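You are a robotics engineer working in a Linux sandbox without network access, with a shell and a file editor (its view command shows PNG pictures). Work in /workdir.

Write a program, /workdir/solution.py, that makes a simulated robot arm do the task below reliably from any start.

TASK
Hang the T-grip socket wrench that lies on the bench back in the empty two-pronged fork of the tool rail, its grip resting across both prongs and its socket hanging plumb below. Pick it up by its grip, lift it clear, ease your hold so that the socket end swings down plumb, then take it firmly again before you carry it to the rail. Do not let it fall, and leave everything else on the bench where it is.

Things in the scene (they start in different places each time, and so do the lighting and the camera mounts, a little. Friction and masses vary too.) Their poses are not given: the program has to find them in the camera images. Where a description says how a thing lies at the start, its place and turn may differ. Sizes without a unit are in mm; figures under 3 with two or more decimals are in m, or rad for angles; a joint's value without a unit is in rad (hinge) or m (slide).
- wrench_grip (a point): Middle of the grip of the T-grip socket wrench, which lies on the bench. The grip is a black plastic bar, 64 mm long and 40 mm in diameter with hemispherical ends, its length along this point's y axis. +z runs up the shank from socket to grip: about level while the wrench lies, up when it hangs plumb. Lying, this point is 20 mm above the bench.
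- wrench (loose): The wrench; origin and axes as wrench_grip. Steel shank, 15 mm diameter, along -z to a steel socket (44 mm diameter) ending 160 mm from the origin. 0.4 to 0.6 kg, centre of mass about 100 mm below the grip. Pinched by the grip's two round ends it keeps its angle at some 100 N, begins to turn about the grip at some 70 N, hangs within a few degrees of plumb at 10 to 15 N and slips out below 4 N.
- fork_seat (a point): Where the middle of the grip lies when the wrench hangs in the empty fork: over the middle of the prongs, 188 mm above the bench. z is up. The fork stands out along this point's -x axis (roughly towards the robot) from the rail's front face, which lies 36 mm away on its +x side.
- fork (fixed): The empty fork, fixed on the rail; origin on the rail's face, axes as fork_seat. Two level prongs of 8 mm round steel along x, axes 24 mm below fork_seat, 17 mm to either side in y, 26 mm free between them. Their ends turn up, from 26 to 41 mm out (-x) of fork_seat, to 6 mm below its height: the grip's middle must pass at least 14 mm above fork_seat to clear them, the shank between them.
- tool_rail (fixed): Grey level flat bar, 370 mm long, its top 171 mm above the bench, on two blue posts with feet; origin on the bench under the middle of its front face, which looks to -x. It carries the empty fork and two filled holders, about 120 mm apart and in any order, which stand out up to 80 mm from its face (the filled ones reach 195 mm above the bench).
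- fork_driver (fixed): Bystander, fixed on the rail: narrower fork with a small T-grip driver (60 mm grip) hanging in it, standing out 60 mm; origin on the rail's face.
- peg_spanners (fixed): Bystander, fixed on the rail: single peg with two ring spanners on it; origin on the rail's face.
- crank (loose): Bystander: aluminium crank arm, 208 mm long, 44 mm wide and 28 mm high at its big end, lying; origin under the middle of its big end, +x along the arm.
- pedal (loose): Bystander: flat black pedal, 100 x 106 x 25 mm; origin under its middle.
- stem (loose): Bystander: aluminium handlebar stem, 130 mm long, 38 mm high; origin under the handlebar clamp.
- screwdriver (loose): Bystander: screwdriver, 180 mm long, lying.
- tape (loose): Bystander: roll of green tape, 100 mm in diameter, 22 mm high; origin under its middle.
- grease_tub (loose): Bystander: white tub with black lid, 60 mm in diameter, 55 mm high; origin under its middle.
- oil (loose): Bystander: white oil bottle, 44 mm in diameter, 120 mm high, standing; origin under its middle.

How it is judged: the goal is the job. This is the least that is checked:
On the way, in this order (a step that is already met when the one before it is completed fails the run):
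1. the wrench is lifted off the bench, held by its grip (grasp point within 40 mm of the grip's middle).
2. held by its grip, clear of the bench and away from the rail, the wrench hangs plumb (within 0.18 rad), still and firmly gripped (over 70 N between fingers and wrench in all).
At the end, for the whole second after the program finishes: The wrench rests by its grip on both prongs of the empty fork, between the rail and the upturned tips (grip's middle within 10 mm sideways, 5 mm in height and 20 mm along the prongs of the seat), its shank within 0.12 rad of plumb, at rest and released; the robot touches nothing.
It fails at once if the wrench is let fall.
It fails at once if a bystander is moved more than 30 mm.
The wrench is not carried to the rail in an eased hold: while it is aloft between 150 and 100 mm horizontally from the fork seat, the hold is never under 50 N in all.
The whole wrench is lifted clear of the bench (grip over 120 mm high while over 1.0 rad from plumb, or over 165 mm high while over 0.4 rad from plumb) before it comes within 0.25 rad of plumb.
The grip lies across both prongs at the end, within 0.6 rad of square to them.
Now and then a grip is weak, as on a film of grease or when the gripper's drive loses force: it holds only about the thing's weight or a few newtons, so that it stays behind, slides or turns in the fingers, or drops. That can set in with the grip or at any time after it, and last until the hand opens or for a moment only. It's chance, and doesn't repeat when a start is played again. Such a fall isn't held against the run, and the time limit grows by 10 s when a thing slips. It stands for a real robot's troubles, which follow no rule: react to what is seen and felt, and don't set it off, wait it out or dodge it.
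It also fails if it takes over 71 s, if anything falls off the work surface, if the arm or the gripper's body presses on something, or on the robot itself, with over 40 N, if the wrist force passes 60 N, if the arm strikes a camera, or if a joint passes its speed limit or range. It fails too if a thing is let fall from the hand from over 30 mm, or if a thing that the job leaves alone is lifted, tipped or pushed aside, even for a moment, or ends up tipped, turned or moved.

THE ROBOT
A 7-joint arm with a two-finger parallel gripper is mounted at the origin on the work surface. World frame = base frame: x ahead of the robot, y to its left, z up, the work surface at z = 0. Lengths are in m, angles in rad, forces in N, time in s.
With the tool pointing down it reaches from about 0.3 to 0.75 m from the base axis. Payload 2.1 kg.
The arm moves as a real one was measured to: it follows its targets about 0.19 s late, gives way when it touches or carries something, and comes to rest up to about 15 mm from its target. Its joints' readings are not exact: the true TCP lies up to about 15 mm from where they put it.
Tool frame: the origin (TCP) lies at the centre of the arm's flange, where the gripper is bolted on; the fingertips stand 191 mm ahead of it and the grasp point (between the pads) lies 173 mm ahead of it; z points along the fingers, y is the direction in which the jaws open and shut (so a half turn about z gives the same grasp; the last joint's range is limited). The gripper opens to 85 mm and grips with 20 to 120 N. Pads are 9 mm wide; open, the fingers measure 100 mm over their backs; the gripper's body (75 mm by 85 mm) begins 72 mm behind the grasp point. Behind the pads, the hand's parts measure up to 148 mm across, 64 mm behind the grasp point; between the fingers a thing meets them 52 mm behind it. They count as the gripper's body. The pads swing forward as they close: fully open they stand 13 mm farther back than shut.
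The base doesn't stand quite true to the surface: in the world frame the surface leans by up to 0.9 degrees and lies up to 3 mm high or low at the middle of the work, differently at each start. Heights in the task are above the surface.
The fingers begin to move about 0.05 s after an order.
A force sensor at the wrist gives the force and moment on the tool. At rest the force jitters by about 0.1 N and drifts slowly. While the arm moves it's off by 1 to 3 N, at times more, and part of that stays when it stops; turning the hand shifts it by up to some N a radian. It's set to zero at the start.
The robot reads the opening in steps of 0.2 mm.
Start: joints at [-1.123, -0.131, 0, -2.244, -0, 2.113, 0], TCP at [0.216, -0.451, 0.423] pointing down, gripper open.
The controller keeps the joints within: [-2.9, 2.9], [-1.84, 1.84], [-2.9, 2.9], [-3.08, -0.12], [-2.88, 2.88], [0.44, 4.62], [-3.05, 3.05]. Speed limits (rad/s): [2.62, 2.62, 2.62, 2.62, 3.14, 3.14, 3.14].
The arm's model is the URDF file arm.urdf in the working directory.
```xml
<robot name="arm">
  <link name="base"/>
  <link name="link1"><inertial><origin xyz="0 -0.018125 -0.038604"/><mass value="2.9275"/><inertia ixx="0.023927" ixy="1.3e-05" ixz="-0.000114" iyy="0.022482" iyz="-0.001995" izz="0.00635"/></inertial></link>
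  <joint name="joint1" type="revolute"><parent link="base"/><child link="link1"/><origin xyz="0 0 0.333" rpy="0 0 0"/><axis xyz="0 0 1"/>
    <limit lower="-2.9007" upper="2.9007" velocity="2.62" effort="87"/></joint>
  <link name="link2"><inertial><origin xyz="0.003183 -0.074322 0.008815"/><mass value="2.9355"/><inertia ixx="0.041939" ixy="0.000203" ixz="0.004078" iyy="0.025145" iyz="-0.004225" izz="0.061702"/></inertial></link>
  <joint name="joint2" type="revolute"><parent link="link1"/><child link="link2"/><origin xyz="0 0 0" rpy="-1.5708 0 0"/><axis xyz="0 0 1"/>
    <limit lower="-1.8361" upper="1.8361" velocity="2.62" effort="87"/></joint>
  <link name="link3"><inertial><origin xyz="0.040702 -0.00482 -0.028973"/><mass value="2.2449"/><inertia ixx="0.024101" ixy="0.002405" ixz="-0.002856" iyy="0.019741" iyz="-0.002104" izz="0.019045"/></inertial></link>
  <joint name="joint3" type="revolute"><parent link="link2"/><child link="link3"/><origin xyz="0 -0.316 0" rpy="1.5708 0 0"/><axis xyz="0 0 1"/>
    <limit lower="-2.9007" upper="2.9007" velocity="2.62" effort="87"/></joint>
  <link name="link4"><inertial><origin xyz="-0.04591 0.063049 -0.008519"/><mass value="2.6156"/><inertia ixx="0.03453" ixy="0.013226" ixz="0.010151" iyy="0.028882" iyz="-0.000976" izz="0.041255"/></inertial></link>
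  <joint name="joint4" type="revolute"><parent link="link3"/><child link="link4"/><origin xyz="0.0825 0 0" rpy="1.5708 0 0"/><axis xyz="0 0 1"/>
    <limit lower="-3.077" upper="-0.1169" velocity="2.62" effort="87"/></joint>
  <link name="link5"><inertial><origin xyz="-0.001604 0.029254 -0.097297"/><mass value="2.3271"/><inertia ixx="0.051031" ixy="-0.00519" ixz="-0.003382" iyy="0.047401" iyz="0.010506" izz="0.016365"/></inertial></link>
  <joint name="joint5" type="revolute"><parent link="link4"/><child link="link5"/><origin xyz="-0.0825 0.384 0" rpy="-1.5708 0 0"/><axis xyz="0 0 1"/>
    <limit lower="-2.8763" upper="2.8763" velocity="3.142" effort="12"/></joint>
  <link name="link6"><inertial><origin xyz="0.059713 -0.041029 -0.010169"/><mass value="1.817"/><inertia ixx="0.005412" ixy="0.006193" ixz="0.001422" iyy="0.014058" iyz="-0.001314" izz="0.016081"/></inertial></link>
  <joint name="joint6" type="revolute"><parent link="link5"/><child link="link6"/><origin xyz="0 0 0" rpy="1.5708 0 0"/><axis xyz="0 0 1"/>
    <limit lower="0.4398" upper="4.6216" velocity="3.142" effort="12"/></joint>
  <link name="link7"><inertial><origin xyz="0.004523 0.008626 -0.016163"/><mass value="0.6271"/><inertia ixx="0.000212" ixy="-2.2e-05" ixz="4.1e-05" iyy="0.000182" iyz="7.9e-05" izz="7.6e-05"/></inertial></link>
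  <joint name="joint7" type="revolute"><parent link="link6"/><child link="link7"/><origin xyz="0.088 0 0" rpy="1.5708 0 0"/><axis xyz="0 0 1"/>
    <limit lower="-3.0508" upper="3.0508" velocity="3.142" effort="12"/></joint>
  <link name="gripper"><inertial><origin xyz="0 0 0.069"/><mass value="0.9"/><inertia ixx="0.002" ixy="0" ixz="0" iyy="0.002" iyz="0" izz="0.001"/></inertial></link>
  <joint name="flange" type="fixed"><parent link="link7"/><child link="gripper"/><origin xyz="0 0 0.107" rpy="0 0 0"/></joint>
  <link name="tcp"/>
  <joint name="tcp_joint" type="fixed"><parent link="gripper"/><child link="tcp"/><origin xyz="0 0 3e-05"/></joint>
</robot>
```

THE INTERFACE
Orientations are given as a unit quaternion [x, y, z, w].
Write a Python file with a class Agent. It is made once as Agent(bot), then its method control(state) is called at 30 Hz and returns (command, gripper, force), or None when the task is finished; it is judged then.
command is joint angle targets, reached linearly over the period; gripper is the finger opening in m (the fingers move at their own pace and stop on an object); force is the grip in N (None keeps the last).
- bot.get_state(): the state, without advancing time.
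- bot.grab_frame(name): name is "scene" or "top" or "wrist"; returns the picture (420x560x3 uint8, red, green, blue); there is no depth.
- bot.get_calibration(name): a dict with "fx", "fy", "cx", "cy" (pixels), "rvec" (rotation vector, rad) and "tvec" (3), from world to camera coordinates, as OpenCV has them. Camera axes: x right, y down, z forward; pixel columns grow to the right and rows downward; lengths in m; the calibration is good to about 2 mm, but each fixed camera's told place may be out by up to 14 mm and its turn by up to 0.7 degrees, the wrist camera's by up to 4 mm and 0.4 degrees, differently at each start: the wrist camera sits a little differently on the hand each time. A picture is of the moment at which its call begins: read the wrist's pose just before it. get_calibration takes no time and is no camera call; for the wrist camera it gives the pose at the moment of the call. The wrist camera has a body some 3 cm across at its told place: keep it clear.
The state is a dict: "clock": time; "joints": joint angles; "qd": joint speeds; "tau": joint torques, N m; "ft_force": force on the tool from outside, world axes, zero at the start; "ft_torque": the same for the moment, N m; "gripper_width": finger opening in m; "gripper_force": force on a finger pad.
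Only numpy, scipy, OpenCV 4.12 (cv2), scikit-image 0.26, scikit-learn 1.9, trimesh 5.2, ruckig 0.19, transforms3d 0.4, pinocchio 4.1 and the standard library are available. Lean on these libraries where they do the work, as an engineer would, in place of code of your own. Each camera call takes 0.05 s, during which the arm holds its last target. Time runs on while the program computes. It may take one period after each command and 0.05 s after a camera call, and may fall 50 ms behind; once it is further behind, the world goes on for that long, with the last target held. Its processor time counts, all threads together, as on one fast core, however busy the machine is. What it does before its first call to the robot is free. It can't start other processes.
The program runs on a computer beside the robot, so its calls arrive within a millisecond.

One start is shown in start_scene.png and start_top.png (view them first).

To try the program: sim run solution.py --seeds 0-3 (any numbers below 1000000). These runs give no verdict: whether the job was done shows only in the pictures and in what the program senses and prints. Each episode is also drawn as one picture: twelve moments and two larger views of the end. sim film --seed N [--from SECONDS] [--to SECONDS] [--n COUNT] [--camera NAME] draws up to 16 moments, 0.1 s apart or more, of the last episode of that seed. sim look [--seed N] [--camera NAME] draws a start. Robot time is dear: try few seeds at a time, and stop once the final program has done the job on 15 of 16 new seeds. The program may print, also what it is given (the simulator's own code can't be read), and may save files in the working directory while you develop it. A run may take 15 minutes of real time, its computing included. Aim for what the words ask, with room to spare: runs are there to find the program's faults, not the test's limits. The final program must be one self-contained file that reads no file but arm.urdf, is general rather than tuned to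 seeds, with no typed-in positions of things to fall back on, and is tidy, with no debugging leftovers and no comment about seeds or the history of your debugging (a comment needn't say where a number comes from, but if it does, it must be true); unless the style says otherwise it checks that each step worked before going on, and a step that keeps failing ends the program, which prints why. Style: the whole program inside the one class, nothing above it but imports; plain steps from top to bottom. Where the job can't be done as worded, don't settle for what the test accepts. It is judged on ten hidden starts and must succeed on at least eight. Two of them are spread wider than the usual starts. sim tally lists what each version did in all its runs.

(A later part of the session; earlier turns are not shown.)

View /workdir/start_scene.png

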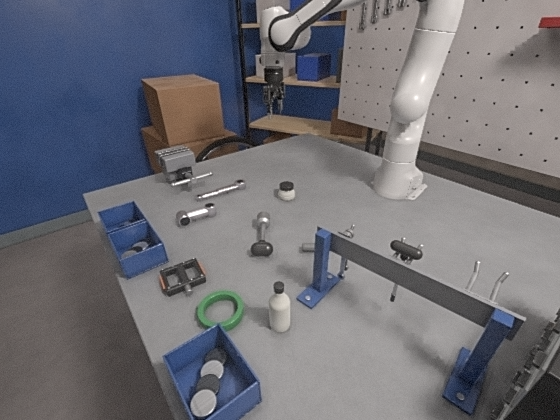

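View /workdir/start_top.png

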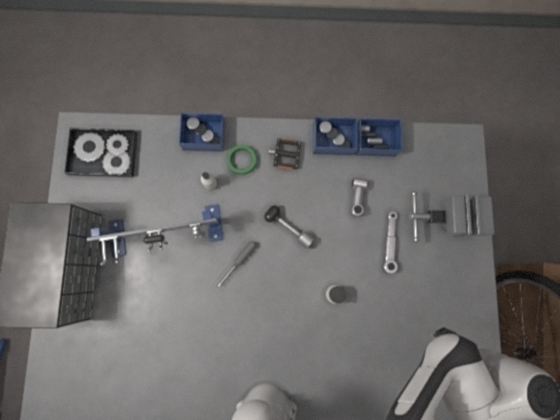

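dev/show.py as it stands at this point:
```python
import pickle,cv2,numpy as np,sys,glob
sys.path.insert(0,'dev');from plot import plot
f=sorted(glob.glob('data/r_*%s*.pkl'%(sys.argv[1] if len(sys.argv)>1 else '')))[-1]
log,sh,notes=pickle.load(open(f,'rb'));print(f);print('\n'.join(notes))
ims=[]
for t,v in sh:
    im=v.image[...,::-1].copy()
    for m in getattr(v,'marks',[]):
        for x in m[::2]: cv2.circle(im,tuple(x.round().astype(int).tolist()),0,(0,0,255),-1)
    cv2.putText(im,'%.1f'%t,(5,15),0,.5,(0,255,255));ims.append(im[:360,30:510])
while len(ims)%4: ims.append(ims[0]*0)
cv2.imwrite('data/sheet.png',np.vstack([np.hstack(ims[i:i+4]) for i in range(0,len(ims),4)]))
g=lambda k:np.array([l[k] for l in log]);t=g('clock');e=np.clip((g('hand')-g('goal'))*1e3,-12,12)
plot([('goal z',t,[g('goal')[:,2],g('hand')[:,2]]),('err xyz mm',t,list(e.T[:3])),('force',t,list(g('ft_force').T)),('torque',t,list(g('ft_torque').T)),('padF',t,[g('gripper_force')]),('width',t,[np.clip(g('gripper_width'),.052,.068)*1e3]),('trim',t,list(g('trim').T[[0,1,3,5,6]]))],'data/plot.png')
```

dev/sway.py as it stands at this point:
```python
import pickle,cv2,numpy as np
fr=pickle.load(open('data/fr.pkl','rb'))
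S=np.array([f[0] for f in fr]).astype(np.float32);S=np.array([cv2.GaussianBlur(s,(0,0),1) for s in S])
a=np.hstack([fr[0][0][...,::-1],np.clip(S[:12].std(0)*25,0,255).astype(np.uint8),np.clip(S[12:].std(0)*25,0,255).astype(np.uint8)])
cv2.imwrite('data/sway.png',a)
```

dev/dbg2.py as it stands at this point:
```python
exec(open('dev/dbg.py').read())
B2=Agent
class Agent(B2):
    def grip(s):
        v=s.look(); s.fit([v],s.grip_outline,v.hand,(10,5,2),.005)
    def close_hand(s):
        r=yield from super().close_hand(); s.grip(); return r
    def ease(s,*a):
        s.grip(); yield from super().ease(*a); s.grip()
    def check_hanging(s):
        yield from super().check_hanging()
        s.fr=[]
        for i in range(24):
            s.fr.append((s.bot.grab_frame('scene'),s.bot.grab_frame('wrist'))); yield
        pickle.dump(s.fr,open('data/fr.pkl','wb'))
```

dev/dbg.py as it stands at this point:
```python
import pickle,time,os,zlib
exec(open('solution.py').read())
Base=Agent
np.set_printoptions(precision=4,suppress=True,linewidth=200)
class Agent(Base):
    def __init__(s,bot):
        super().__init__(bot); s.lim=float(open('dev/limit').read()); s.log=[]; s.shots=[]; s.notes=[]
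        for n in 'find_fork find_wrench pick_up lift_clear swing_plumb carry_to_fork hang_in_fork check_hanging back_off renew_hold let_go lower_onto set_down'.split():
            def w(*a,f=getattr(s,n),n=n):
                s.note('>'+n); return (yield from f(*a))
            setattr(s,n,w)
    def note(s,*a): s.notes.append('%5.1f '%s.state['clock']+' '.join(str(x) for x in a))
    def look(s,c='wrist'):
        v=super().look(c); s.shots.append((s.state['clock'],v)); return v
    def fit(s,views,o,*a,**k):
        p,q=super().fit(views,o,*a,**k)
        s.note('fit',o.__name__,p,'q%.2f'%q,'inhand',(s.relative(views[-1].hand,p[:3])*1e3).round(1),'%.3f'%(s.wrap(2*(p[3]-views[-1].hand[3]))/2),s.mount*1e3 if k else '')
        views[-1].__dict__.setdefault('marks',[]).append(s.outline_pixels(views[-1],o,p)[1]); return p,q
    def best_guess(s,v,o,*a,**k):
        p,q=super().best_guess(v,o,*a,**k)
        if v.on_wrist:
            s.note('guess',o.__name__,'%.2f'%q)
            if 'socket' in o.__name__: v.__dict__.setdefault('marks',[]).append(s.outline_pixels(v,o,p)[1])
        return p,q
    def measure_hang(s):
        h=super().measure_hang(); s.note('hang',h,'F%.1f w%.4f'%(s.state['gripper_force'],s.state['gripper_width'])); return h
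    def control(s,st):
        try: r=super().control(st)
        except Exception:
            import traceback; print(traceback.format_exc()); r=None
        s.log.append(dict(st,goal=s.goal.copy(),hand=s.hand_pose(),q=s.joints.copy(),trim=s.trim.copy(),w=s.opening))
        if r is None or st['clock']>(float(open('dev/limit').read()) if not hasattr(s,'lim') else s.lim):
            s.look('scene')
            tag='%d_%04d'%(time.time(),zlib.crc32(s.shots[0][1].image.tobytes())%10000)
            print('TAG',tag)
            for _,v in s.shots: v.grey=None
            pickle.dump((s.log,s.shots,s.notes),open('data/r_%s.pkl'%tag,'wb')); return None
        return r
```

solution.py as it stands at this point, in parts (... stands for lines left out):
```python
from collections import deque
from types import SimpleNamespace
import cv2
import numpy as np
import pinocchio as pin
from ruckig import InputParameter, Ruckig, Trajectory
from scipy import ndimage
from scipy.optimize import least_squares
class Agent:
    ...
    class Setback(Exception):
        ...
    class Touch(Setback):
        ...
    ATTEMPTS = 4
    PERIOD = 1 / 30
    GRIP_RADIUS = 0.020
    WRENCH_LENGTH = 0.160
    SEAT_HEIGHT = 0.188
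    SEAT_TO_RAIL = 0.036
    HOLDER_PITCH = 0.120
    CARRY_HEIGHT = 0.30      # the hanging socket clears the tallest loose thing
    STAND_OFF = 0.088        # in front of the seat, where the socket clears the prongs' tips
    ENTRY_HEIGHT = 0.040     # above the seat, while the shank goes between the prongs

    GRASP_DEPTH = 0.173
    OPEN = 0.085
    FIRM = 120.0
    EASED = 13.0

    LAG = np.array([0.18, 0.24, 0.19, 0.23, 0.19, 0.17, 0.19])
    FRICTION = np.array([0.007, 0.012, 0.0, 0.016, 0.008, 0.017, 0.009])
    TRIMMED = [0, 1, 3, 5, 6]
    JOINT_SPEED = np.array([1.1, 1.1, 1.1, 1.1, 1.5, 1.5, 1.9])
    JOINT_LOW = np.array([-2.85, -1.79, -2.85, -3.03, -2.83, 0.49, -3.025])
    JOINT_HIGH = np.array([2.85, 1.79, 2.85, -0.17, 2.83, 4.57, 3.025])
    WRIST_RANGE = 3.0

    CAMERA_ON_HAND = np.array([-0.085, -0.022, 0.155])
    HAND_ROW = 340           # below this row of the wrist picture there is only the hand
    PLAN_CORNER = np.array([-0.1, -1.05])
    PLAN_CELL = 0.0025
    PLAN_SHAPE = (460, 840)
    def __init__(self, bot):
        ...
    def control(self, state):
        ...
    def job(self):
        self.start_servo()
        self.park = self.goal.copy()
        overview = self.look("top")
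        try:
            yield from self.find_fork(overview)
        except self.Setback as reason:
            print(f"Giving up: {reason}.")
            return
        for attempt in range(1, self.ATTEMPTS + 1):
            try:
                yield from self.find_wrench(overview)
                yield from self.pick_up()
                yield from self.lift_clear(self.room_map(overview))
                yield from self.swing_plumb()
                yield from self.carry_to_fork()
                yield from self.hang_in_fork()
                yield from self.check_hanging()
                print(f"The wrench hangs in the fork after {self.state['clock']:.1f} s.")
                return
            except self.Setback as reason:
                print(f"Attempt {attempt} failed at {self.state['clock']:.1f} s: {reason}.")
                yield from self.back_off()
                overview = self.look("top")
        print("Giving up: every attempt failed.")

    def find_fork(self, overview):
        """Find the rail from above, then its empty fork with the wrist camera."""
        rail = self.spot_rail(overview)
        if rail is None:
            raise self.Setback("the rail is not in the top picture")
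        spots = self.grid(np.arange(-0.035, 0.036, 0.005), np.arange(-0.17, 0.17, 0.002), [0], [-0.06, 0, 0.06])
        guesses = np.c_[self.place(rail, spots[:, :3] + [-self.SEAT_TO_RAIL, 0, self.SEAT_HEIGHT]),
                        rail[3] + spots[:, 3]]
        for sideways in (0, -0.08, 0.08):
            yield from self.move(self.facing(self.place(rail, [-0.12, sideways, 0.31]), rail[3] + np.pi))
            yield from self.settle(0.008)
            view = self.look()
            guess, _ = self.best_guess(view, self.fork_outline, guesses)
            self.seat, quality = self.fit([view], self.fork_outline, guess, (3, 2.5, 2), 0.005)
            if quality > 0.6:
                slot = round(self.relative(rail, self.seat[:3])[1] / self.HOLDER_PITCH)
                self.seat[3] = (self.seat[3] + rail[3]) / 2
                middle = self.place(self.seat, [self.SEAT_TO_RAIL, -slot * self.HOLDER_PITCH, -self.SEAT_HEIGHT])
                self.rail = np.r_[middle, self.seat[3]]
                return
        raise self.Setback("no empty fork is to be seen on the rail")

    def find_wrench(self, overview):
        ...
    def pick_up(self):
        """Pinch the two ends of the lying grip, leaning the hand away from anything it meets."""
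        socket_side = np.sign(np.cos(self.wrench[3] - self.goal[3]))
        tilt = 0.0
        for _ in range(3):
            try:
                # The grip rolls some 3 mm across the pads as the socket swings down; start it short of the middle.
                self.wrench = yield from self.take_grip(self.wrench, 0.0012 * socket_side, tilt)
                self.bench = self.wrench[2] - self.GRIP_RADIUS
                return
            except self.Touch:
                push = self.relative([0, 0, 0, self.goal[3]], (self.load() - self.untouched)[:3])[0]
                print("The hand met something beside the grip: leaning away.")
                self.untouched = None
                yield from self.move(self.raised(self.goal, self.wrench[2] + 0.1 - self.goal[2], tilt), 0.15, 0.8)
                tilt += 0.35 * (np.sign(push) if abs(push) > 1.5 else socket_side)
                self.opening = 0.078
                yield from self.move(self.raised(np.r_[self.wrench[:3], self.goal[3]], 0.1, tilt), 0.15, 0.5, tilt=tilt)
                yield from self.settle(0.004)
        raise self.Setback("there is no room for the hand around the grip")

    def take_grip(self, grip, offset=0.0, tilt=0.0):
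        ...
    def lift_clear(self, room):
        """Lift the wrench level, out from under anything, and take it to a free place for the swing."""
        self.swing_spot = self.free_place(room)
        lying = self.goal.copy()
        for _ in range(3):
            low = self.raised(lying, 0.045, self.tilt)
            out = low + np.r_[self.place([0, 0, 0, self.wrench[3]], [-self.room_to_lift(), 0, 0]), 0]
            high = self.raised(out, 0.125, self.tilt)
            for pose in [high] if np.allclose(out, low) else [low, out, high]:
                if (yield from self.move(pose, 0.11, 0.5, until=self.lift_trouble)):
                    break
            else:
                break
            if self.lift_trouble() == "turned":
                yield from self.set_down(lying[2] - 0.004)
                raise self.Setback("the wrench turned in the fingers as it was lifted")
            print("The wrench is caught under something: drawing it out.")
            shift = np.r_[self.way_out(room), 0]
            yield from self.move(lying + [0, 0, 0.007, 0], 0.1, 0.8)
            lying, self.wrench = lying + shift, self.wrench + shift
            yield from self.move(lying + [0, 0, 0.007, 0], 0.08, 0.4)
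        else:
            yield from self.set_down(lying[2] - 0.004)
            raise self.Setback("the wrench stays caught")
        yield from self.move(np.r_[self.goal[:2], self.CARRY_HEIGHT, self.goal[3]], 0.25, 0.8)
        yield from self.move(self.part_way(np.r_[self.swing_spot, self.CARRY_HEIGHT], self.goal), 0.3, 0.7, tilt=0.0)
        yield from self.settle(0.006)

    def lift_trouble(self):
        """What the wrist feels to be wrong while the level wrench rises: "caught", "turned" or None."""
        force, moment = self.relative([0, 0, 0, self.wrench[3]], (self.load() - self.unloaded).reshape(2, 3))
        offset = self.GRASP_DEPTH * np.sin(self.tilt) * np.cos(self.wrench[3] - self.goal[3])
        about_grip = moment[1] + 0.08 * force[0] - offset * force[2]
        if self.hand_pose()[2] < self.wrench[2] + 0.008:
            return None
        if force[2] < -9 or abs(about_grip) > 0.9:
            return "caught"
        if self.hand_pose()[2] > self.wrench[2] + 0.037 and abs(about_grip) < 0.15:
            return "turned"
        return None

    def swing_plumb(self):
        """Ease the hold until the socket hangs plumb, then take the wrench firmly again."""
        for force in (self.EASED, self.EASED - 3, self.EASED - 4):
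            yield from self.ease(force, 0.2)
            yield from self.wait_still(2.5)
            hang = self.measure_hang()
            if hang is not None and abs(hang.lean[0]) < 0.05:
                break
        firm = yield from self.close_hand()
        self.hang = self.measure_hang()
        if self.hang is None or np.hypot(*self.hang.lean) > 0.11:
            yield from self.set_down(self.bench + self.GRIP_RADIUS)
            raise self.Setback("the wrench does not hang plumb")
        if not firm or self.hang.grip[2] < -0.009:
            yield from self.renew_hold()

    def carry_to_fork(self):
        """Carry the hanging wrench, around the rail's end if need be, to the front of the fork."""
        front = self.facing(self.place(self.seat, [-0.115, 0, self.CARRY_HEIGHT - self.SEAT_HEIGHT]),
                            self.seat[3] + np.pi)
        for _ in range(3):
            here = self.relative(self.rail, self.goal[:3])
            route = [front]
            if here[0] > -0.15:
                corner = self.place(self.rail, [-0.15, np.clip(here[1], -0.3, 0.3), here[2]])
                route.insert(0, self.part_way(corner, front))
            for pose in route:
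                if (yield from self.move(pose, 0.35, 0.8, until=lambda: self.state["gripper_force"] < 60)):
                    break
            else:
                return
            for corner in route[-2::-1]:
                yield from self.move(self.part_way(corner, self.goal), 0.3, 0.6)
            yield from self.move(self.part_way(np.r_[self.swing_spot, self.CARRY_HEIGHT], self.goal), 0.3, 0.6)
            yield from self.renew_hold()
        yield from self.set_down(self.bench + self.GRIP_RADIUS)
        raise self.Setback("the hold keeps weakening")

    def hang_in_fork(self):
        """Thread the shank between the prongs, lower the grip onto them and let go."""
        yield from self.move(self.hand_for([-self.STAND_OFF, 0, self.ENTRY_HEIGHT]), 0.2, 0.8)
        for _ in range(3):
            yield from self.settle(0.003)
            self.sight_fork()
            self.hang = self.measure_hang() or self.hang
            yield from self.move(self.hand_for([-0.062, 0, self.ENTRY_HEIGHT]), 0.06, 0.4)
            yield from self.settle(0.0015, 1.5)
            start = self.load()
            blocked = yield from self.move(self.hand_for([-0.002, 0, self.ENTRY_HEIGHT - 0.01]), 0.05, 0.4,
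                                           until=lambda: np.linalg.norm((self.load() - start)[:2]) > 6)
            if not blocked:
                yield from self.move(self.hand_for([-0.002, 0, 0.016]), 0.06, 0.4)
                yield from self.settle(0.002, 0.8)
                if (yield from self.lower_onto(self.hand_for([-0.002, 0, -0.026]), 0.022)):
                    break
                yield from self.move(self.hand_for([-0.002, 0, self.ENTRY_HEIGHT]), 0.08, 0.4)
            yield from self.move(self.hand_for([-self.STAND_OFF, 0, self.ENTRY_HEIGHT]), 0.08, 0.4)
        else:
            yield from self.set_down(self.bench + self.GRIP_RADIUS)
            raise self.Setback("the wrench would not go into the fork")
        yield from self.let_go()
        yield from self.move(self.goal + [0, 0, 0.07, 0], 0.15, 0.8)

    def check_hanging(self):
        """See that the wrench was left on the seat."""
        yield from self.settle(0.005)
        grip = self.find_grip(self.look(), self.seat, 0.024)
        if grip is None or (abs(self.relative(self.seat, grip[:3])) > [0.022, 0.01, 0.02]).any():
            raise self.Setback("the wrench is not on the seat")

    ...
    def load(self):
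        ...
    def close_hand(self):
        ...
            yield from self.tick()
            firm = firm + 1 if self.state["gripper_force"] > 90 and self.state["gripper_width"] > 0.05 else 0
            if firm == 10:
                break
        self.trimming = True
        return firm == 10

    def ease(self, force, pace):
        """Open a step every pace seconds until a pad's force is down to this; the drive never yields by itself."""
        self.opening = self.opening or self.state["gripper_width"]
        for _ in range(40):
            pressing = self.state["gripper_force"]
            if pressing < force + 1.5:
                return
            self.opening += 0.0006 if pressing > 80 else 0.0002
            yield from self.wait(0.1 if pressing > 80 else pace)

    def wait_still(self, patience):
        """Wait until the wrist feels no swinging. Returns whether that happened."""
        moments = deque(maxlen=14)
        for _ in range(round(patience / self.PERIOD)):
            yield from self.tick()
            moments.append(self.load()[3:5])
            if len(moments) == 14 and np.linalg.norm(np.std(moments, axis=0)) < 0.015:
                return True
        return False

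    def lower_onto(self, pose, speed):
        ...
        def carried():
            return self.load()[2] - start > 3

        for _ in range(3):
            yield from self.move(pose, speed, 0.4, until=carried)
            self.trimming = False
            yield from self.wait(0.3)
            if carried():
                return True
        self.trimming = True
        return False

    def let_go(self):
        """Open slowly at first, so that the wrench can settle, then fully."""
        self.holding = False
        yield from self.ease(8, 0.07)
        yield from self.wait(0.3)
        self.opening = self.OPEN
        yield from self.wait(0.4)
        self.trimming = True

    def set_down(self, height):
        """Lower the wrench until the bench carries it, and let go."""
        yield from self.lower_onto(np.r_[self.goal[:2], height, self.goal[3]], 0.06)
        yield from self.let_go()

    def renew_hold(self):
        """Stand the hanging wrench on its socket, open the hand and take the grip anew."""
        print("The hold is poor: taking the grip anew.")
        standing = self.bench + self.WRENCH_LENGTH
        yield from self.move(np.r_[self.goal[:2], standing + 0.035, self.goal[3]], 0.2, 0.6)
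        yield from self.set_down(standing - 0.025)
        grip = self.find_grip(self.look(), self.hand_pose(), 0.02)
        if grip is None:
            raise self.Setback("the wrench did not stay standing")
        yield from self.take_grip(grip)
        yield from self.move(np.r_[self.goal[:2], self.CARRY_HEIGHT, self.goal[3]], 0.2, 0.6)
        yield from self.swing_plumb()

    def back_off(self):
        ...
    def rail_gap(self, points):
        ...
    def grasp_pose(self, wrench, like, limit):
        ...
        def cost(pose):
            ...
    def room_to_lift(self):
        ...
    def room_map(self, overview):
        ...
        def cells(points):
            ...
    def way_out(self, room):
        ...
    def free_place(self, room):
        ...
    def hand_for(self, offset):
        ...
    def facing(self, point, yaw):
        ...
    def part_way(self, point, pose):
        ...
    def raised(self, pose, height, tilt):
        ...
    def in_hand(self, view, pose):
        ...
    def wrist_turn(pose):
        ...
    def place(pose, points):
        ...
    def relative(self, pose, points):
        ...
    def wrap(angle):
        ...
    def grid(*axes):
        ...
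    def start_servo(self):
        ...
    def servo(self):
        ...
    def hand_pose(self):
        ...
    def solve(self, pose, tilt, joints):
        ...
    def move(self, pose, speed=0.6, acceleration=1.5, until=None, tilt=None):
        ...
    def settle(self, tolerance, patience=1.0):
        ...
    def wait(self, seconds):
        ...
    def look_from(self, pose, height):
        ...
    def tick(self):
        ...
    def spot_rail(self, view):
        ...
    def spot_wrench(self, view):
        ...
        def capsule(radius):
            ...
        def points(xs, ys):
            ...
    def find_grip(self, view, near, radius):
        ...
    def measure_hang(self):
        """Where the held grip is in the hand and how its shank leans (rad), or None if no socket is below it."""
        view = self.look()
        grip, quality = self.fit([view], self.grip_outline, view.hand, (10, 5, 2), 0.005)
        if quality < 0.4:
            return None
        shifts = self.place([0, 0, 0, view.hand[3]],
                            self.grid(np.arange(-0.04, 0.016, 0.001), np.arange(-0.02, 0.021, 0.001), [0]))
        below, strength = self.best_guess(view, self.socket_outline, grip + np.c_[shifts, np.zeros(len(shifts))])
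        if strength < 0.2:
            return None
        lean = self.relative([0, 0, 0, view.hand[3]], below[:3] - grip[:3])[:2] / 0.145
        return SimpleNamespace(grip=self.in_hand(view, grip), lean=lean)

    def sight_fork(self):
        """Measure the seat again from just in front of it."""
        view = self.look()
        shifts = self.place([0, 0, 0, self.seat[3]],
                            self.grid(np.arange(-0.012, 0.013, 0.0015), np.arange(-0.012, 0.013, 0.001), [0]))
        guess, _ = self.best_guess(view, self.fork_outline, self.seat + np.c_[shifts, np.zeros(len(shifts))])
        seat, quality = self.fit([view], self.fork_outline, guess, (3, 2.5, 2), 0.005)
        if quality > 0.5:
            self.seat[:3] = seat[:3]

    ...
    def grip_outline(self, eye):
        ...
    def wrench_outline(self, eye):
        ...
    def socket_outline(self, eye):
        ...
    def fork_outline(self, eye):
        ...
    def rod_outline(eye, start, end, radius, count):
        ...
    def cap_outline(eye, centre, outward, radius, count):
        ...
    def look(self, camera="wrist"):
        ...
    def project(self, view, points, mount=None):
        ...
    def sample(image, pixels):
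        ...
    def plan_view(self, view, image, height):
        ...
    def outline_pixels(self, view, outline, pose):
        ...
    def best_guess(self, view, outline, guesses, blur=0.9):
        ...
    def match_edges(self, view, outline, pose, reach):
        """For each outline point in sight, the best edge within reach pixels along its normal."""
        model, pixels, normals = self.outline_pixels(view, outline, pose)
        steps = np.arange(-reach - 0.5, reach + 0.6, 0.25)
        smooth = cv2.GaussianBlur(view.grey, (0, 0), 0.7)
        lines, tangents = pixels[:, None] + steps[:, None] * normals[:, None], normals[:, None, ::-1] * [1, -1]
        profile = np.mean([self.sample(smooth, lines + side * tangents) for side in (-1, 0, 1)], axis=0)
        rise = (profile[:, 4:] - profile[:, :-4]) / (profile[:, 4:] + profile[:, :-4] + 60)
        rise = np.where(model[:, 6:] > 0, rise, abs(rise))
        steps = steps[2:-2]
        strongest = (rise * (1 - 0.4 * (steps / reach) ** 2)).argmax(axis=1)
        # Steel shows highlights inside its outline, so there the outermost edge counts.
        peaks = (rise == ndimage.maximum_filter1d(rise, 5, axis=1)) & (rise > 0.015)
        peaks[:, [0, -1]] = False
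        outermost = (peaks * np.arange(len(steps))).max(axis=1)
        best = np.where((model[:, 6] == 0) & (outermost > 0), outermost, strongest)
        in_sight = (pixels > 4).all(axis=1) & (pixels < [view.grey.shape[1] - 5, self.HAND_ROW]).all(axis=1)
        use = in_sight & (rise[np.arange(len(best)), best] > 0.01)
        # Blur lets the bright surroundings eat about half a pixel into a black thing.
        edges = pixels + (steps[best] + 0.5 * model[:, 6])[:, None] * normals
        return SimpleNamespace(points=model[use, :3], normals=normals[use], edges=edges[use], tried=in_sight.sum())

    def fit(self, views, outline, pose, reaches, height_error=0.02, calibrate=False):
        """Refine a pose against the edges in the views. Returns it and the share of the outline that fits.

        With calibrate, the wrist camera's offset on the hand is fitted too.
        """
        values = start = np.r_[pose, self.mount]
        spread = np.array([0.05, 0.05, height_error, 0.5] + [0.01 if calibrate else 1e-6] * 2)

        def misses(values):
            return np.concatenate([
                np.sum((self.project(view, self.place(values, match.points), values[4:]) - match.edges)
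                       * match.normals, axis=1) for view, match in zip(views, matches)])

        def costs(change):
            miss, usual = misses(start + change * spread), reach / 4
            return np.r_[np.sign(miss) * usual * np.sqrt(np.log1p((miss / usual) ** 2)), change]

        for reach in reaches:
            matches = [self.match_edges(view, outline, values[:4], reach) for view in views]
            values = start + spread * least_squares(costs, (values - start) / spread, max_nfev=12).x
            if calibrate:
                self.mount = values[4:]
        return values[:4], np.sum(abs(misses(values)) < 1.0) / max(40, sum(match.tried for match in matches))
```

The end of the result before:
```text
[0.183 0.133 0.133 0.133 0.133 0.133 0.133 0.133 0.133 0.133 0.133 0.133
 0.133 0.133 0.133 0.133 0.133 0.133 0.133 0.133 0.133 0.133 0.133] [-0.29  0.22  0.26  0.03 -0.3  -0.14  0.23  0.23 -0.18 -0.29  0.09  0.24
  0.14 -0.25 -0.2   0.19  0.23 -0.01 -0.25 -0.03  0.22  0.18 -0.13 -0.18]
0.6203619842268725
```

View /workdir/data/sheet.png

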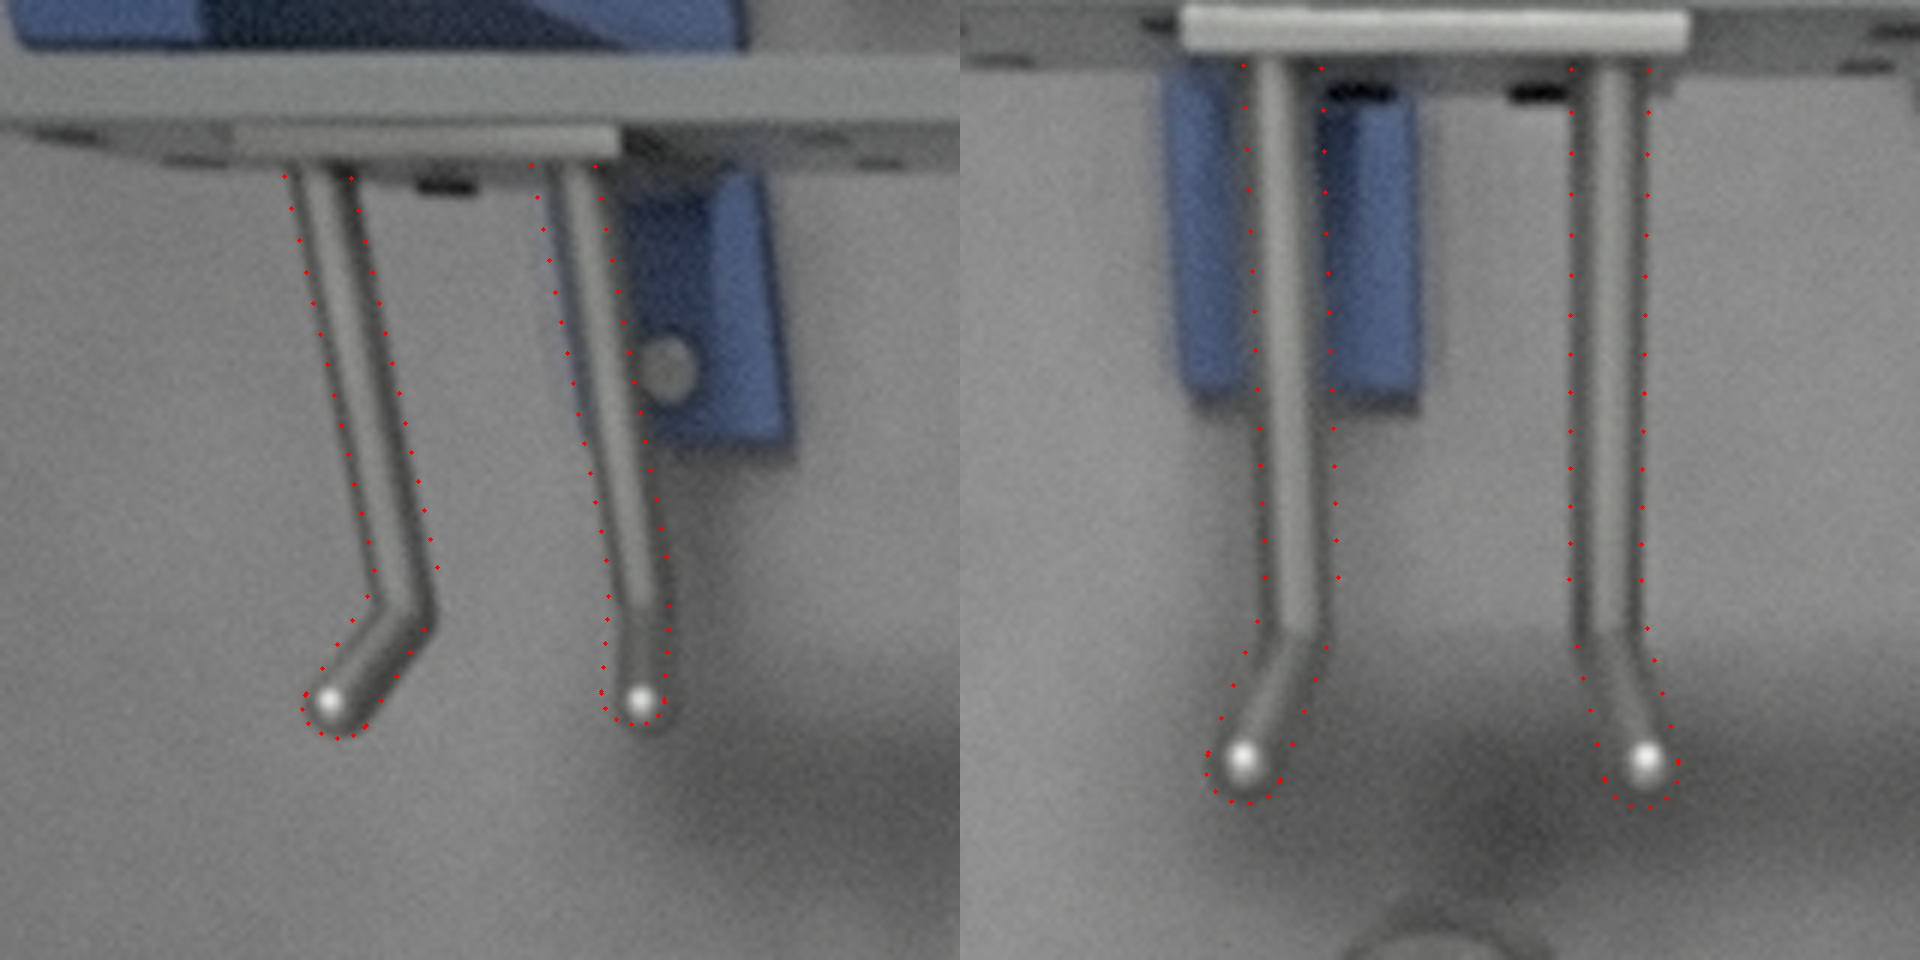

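```bash
cd /workdir; python - <<'E'
exec(open('dev/ed.py').read())
rep("    EASED = 13.0\n","""    EASED = 13.0
    STICKING = 0.10          # how far short of plumb an eased hold stops the wrench
    QUARTER_SWING = 0.16     # a quarter of the wrench's period when it rocks on the prongs
""")
between("    def swing_plumb","    def carry_to_fork",'''    def swing_plumb(self, overswing):
        """Ease the hold until the socket hangs plumb, then take the wrench firmly again.

        Friction stops the wrench a little short of plumb, so the hand is tilted by that
        overswing while the wrench swings down, and set upright afterwards.
        """
        for _ in range(3):
            yield from self.move(self.goal, 0.1, 0.4, tilt=-overswing)
            yield from self.ease(self.EASED, gently_below=70)
            yield from self.wait(0.2)
            yield from self.move(self.goal, 0.06, 0.3, tilt=0.0)
            yield from self.wait_still(2.0)
            hang = self.measure_hang()
            if hang is not None and abs(hang.lean[0]) < 0.05:
                break
            lean = np.copysign(0.12, overswing) if hang is None else hang.lean[0]
            overswing = np.copysign(min(abs(overswing + lean), 0.3), lean)
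        firm = yield from self.close_hand()
        self.hang = self.measure_hang()
        if self.hang is None or np.hypot(*self.hang.lean) > 0.13:
            yield from self.set_down(self.bench + self.GRIP_RADIUS)
            raise self.Setback("the wrench does not hang plumb")
        return firm and self.hang.grip[2] > -0.01

''')
rep('''                yield from self.swing_plumb()
                yield from self.carry_to_fork()
                yield from self.hang_in_fork()
''','''                if not (yield from self.swing_plumb(self.socket_side * self.STICKING)):
                    yield from self.renew_hold()
                yield from self.carry_to_fork()
                yield from self.lower_into_fork()
                yield from self.release()
''')
rep('''0.2, 0.6)
        yield from self.swing_plumb()
''','''0.2, 0.6)
        self.hang = self.measure_hang() or self.hang
''')
rep('''        socket_side = np.sign(np.cos(self.wrench[3] - self.goal[3]))
''','''        self.socket_side = np.sign(np.cos(self.wrench[3] - self.goal[3]))
''')
rep("# The grip rolls some 3 mm across the pads as the socket swings down; start it short of the middle.","# The grip rolls a little across the pads as the socket swings down; start it short of the middle.")
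rep("0.0012 * socket_side","0.0008 * self.socket_side");rep("else socket_side)","else self.socket_side)")
rep("self.GRASP_DEPTH * np.sin(self.tilt) * np.cos(self.wrench[3] - self.goal[3])","self.GRASP_DEPTH * np.sin(self.tilt) * self.socket_side")
rep('''            high = self.raised(out, 0.125, self.tilt)
            for pose in [high] if np.allclose(out, low) else [low, out, high]:
                if (yield from self.move(pose, 0.11, 0.5,''','''            high = np.r_[out[:2], self.CARRY_HEIGHT, out[3]]
            for pose in [high] if np.allclose(out[:2], lying[:2]) else [low, out, high]:
                if (yield from self.move(pose, 0.15, 0.35,''')
rep('''        yield from self.move(np.r_[self.goal[:2], self.CARRY_HEIGHT, self.goal[3]], 0.25, 0.8)
        yield from self.move(self.part_way(np.r_[self.swing_spot, self.CARRY_HEIGHT], self.goal), 0.3, 0.7, tilt=0.0)
        yield from self.settle(0.006)
''','''        yield from self.move(self.part_way(np.r_[self.swing_spot, self.CARRY_HEIGHT], self.goal), 0.3, 0.7,
                             tilt=-self.socket_side * self.STICKING)
''')
rep('''        if self.hand_pose()[2] < self.wrench[2] + 0.008:
            return None
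        if force[2] < -9 or abs(about_grip) > 0.9:
            return "caught"
        if self.hand_pose()[2] > self.wrench[2] + 0.037 and abs(about_grip) < 0.15:
''','''        risen = self.hand_pose()[2] - self.wrench[2]
        if risen > 0.008 and (force[2] < -9 or abs(about_grip) > 0.9):
            return "caught"
        if 0.037 < risen < 0.125 and abs(about_grip) < 0.15:
''')
between("    def hang_in_fork","    def check_hanging",'''    def lower_into_fork(self):
        """Thread the shank between the prongs and lower the grip until they carry it."""
        for _ in range(3):
            yield from self.move(self.hand_for([-self.STAND_OFF, 0, self.ENTRY_HEIGHT]), 0.15, 0.5)
            yield from self.settle(0.005)
            self.sight_fork()
            self.hang = self.measure_hang() or self.hang
            yield from self.move(self.hand_for([-0.068, 0, self.ENTRY_HEIGHT]), 0.05, 0.3)
            yield from self.settle(0.0025)
            start = self.load()
            if (yield from self.move(self.hand_for([0, 0, self.ENTRY_HEIGHT - 0.01]), 0.045, 0.3,
                                     until=lambda: np.linalg.norm((self.load() - start)[:2]) > 7)):
                continue
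            yield from self.wait(0.2)
            if (yield from self.lower_onto(self.hand_for([0, 0, -0.026]), 0.025)):
                return
            yield from self.move(self.hand_for([0, 0, self.ENTRY_HEIGHT]), 0.08, 0.4)
        yield from self.move(self.hand_for([-0.11, 0, self.ENTRY_HEIGHT]), 0.08, 0.4)
        yield from self.set_down(self.bench + self.GRIP_RADIUS)
        raise self.Setback("the wrench would not go into the fork")

    def release(self):
        """Let go so that the wrench is left still, and take the hand away.

        Nothing damps its rocking on the prongs, so it is let roll for a quarter of a swing
        and caught lightly at the bottom, until it no longer moves.
        """
        self.holding = False
        yield from self.ease(11, gently_below=0)
        touching = self.opening
        for _ in range(4):
            for _ in range(2):
                self.opening = touching + 0.003
                yield from self.wait(self.QUARTER_SWING)
                self.opening = touching
                yield from self.wait(0.27)
            self.opening = touching + 0.006
            if (yield from self.measure_rocking()) < 0.015:
                break
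            self.opening = touching
            yield from self.wait(0.4)
        self.opening = self.OPEN
        yield from self.wait(0.2)
        self.trimming = True
        yield from self.move(self.goal + [0, 0, 0.06, 0], 0.15, 0.6)

''')
rep("yield from self.settle(0.005)\n        grip = self.find_grip","yield from self.settle(0.015)\n        grip = self.find_grip")
between("    def ease(self","    def wait_still",'''    def ease(self, force, gently_below):
        """Open step by step until a pad's force is down to this, as the drive never yields by itself."""
        self.opening = self.opening or self.state["gripper_width"]
        for _ in range(40):
            pressing = self.state["gripper_force"]
            if pressing < force + 1.5:
                return
            self.opening += 0.0006 if pressing > max(gently_below, 25) else 0.0002
            yield from self.wait(0.1 if pressing > gently_below else 0.17)

''')
rep('''    def wait_still(self, patience):
        """Wait until the wrist feels no swinging. Returns whether that happened."""''','''    def wait_still(self, patience):
        """Wait until the wrist feels no swinging, or until patience runs out."""''')
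rep('''< 0.015:
                return True
        return False
''','''< 0.02:
                return
''')
between("    def let_go","    def set_down","")
rep('''        yield from self.let_go()
''','''        self.holding, self.opening = False, self.OPEN
        yield from self.wait(0.5)
        self.trimming = True
''')
rep('''    def sight_fork(self):''','''    def measure_rocking(self):
        """How far (rad) the freed wrench rocks either way, from how its grip rolls under the still hand."""
        yield from self.wait(0.1)
        grip, along = self.hand_pose(), []
        for _ in range(6):
            view = self.look()
            grip, _ = self.fit([view], self.grip_outline, grip, (3, 2) if along else (10, 5, 2),
                               1e-6 if along else 0.005)
            along.append(self.in_hand(view, grip)[0])
            yield from self.tick()
        return np.ptp(along) / 2 / self.GRIP_RADIUS

    def sight_fork(self):''')
rep("np.arange(-0.04, 0.016, 0.001)","np.arange(-0.04, 0.025, 0.001)")
rep("tried=in_sight.sum())","tried=len(model))");rep("max(40, sum(match.tried for match in matches))","sum(match.tried for match in matches)")
rep('''            guess, _ = self.best_guess(view, self.fork_outline, guesses)
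''','''            guess, strength = self.best_guess(view, self.fork_outline, guesses)
''')
rep('''            if quality > 0.6:
                slot = round(self.relative(rail, self.seat[:3])[1] / self.HOLDER_PITCH)
                self.seat[3] = (self.seat[3] + rail[3]) / 2
''','''            along = self.relative(rail, self.seat[:3])[1] / self.HOLDER_PITCH
            slot = round(along)
            if strength > 0.25 and quality > 0.45 and abs(along - slot) < 0.4:
                self.seat[3] = (self.seat[3] + rail[3]) / 2
''')
rep('''        if quality > 0.5:
            self.seat[:3] = seat[:3]''','''        if quality > 0.4:
            self.seat = seat''')
save()
s=open('dev/dbg.py').read()
s=s.replace("hang_in_fork","lower_into_fork release").replace("let_go ","").replace("w=s.opening))","w=s.opening,cmd=None if r is None else r[0]))")
s=s.replace("    def control","    def measure_rocking(s):\n        n=len(s.notes);k=len(s.shots);r=yield from super().measure_rocking(); del s.notes[n:]; del s.shots[k+1:]; s.note('rocking %.4f'%r); print('rocking %.4f'%r); return r\n    def control")
open('dev/dbg.py','w').write(s)
s=open('dev/dbg2.py').read()
s=s.replace("    def ease(s,*a):\n        s.grip(); yield from super().ease(*a); s.grip()\n","").replace("range(24)","range(12)").replace("s.bot.grab_frame('wrist')","0")
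open('dev/dbg2.py','w').write(s)
E
sed -i 's/S\[:12\]/S[:6]/;s/S\[12:\]/S[6:]/' dev/sway.py
sim run dev/dbg2.py --seeds 7; python dev/show.py; python dev/sway.py
```

View /workdir/data/plot.png

View /workdir/data/sway.png

```text
seed 7: ran (40.82 s, 0.52 s of it while the program computed)
  peaks (forces smoothed over 0.04 s; joint_speed as a share of its limit): {'wrist_N': 6.72, 'joint_speed': 0.6}
  printed:
    rocking 0.0191
    rocking 0.0064
    The wrench hangs in the fork after 39.4 s.
    TAG 1799219922_5006
seed 7 drawn, picture: /workdir/pics/film_11_7.png
1 run
data/r_1799219922_5006.pkl
  0.0 >find_fork
  2.8 guess fork_outline 0.39
  2.8 fit fork_outline [0.5957 0.2903 0.1928 0.1249] q0.60 inhand [ -98.6 -125.5 -110.1] 0.045 
  2.8 >find_wrench
  7.4 guess grip_outline 0.65
  7.4 fit grip_outline [ 0.7014 -0.1553  0.0234  2.5877] q1.00 inhand [  14.5   -4.5 -113. ] 0.009 
  9.9 fit grip_outline [ 0.7    -0.1509  0.0227  2.5911] q1.00 inhand [   3.    -6.2 -125.9] 0.036 [-3.743   3.0762]
  9.9 >pick_up
 12.1 fit grip_outline [ 0.7    -0.1507  0.0252  2.5993] q1.00 inhand [ -0.1  -0.7 -40. ] 0.011 
 14.5 fit grip_outline [ 0.7    -0.1506  0.0266  2.5978] q0.95 inhand [ 0.4 -0.6  0.9] -0.002 
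 15.1 fit grip_outline [ 0.7003 -0.151   0.0262  2.5887] q0.88 inhand [ 0.9 -0.1 -2. ] -0.011 
 15.1 >lift_clear
 20.1 >swing_plumb
 24.1 fit grip_outline [ 0.3635 -0.0571  0.3     2.6639] q0.93 inhand [-3.   0.3 -0.8] 0.019 
 24.1 guess socket_outline 0.54
 24.1 hang namespace(grip=array([-0.003 ,  0.0003, -0.0008]), lean=array([ 0.0345, -0.0621])) F12.1 w0.0628
 24.5 fit grip_outline [ 0.3626 -0.0599  0.2975  2.6571] q0.92 inhand [-2.9  0.2 -2.7] 0.019 
 24.5 fit grip_outline [ 0.3625 -0.0599  0.2974  2.655 ] q0.92 inhand [-2.9  0.1 -2.8] 0.017 
 24.5 guess socket_outline 0.57
 24.5 hang namespace(grip=array([-0.0029,  0.0001, -0.0028]), lean=array([ 0.0414, -0.0621])) F129.6 w0.0575
 24.5 >carry_to_fork
 26.2 >lower_into_fork
 27.9 guess fork_outline 0.46
 27.9 fit fork_outline [0.5977 0.2833 0.1916 0.0711] q0.64 inhand [-89.4   4.8 -43.7] -0.034 
 27.9 fit grip_outline [0.511  0.2794 0.2331 3.2634] q0.90 inhand [-3.   0.3 -2.6] 0.016 
 27.9 guess socket_outline 0.43
 27.9 hang namespace(grip=array([-0.003 ,  0.0003, -0.0026]), lean=array([ 0.0345, -0.0621])) F129.8 w0.0575
 31.7 >lower_onto
 32.8 >release
 35.3 rocking 0.0191
 37.2 rocking 0.0064
 38.2 >check_hanging
 38.3 guess grip_outline 0.65
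 38.3 fit grip_outline [0.5959 0.2818 0.1979 0.0434] q0.95 inhand [  4.1   2.5 -90.4] -0.035
```

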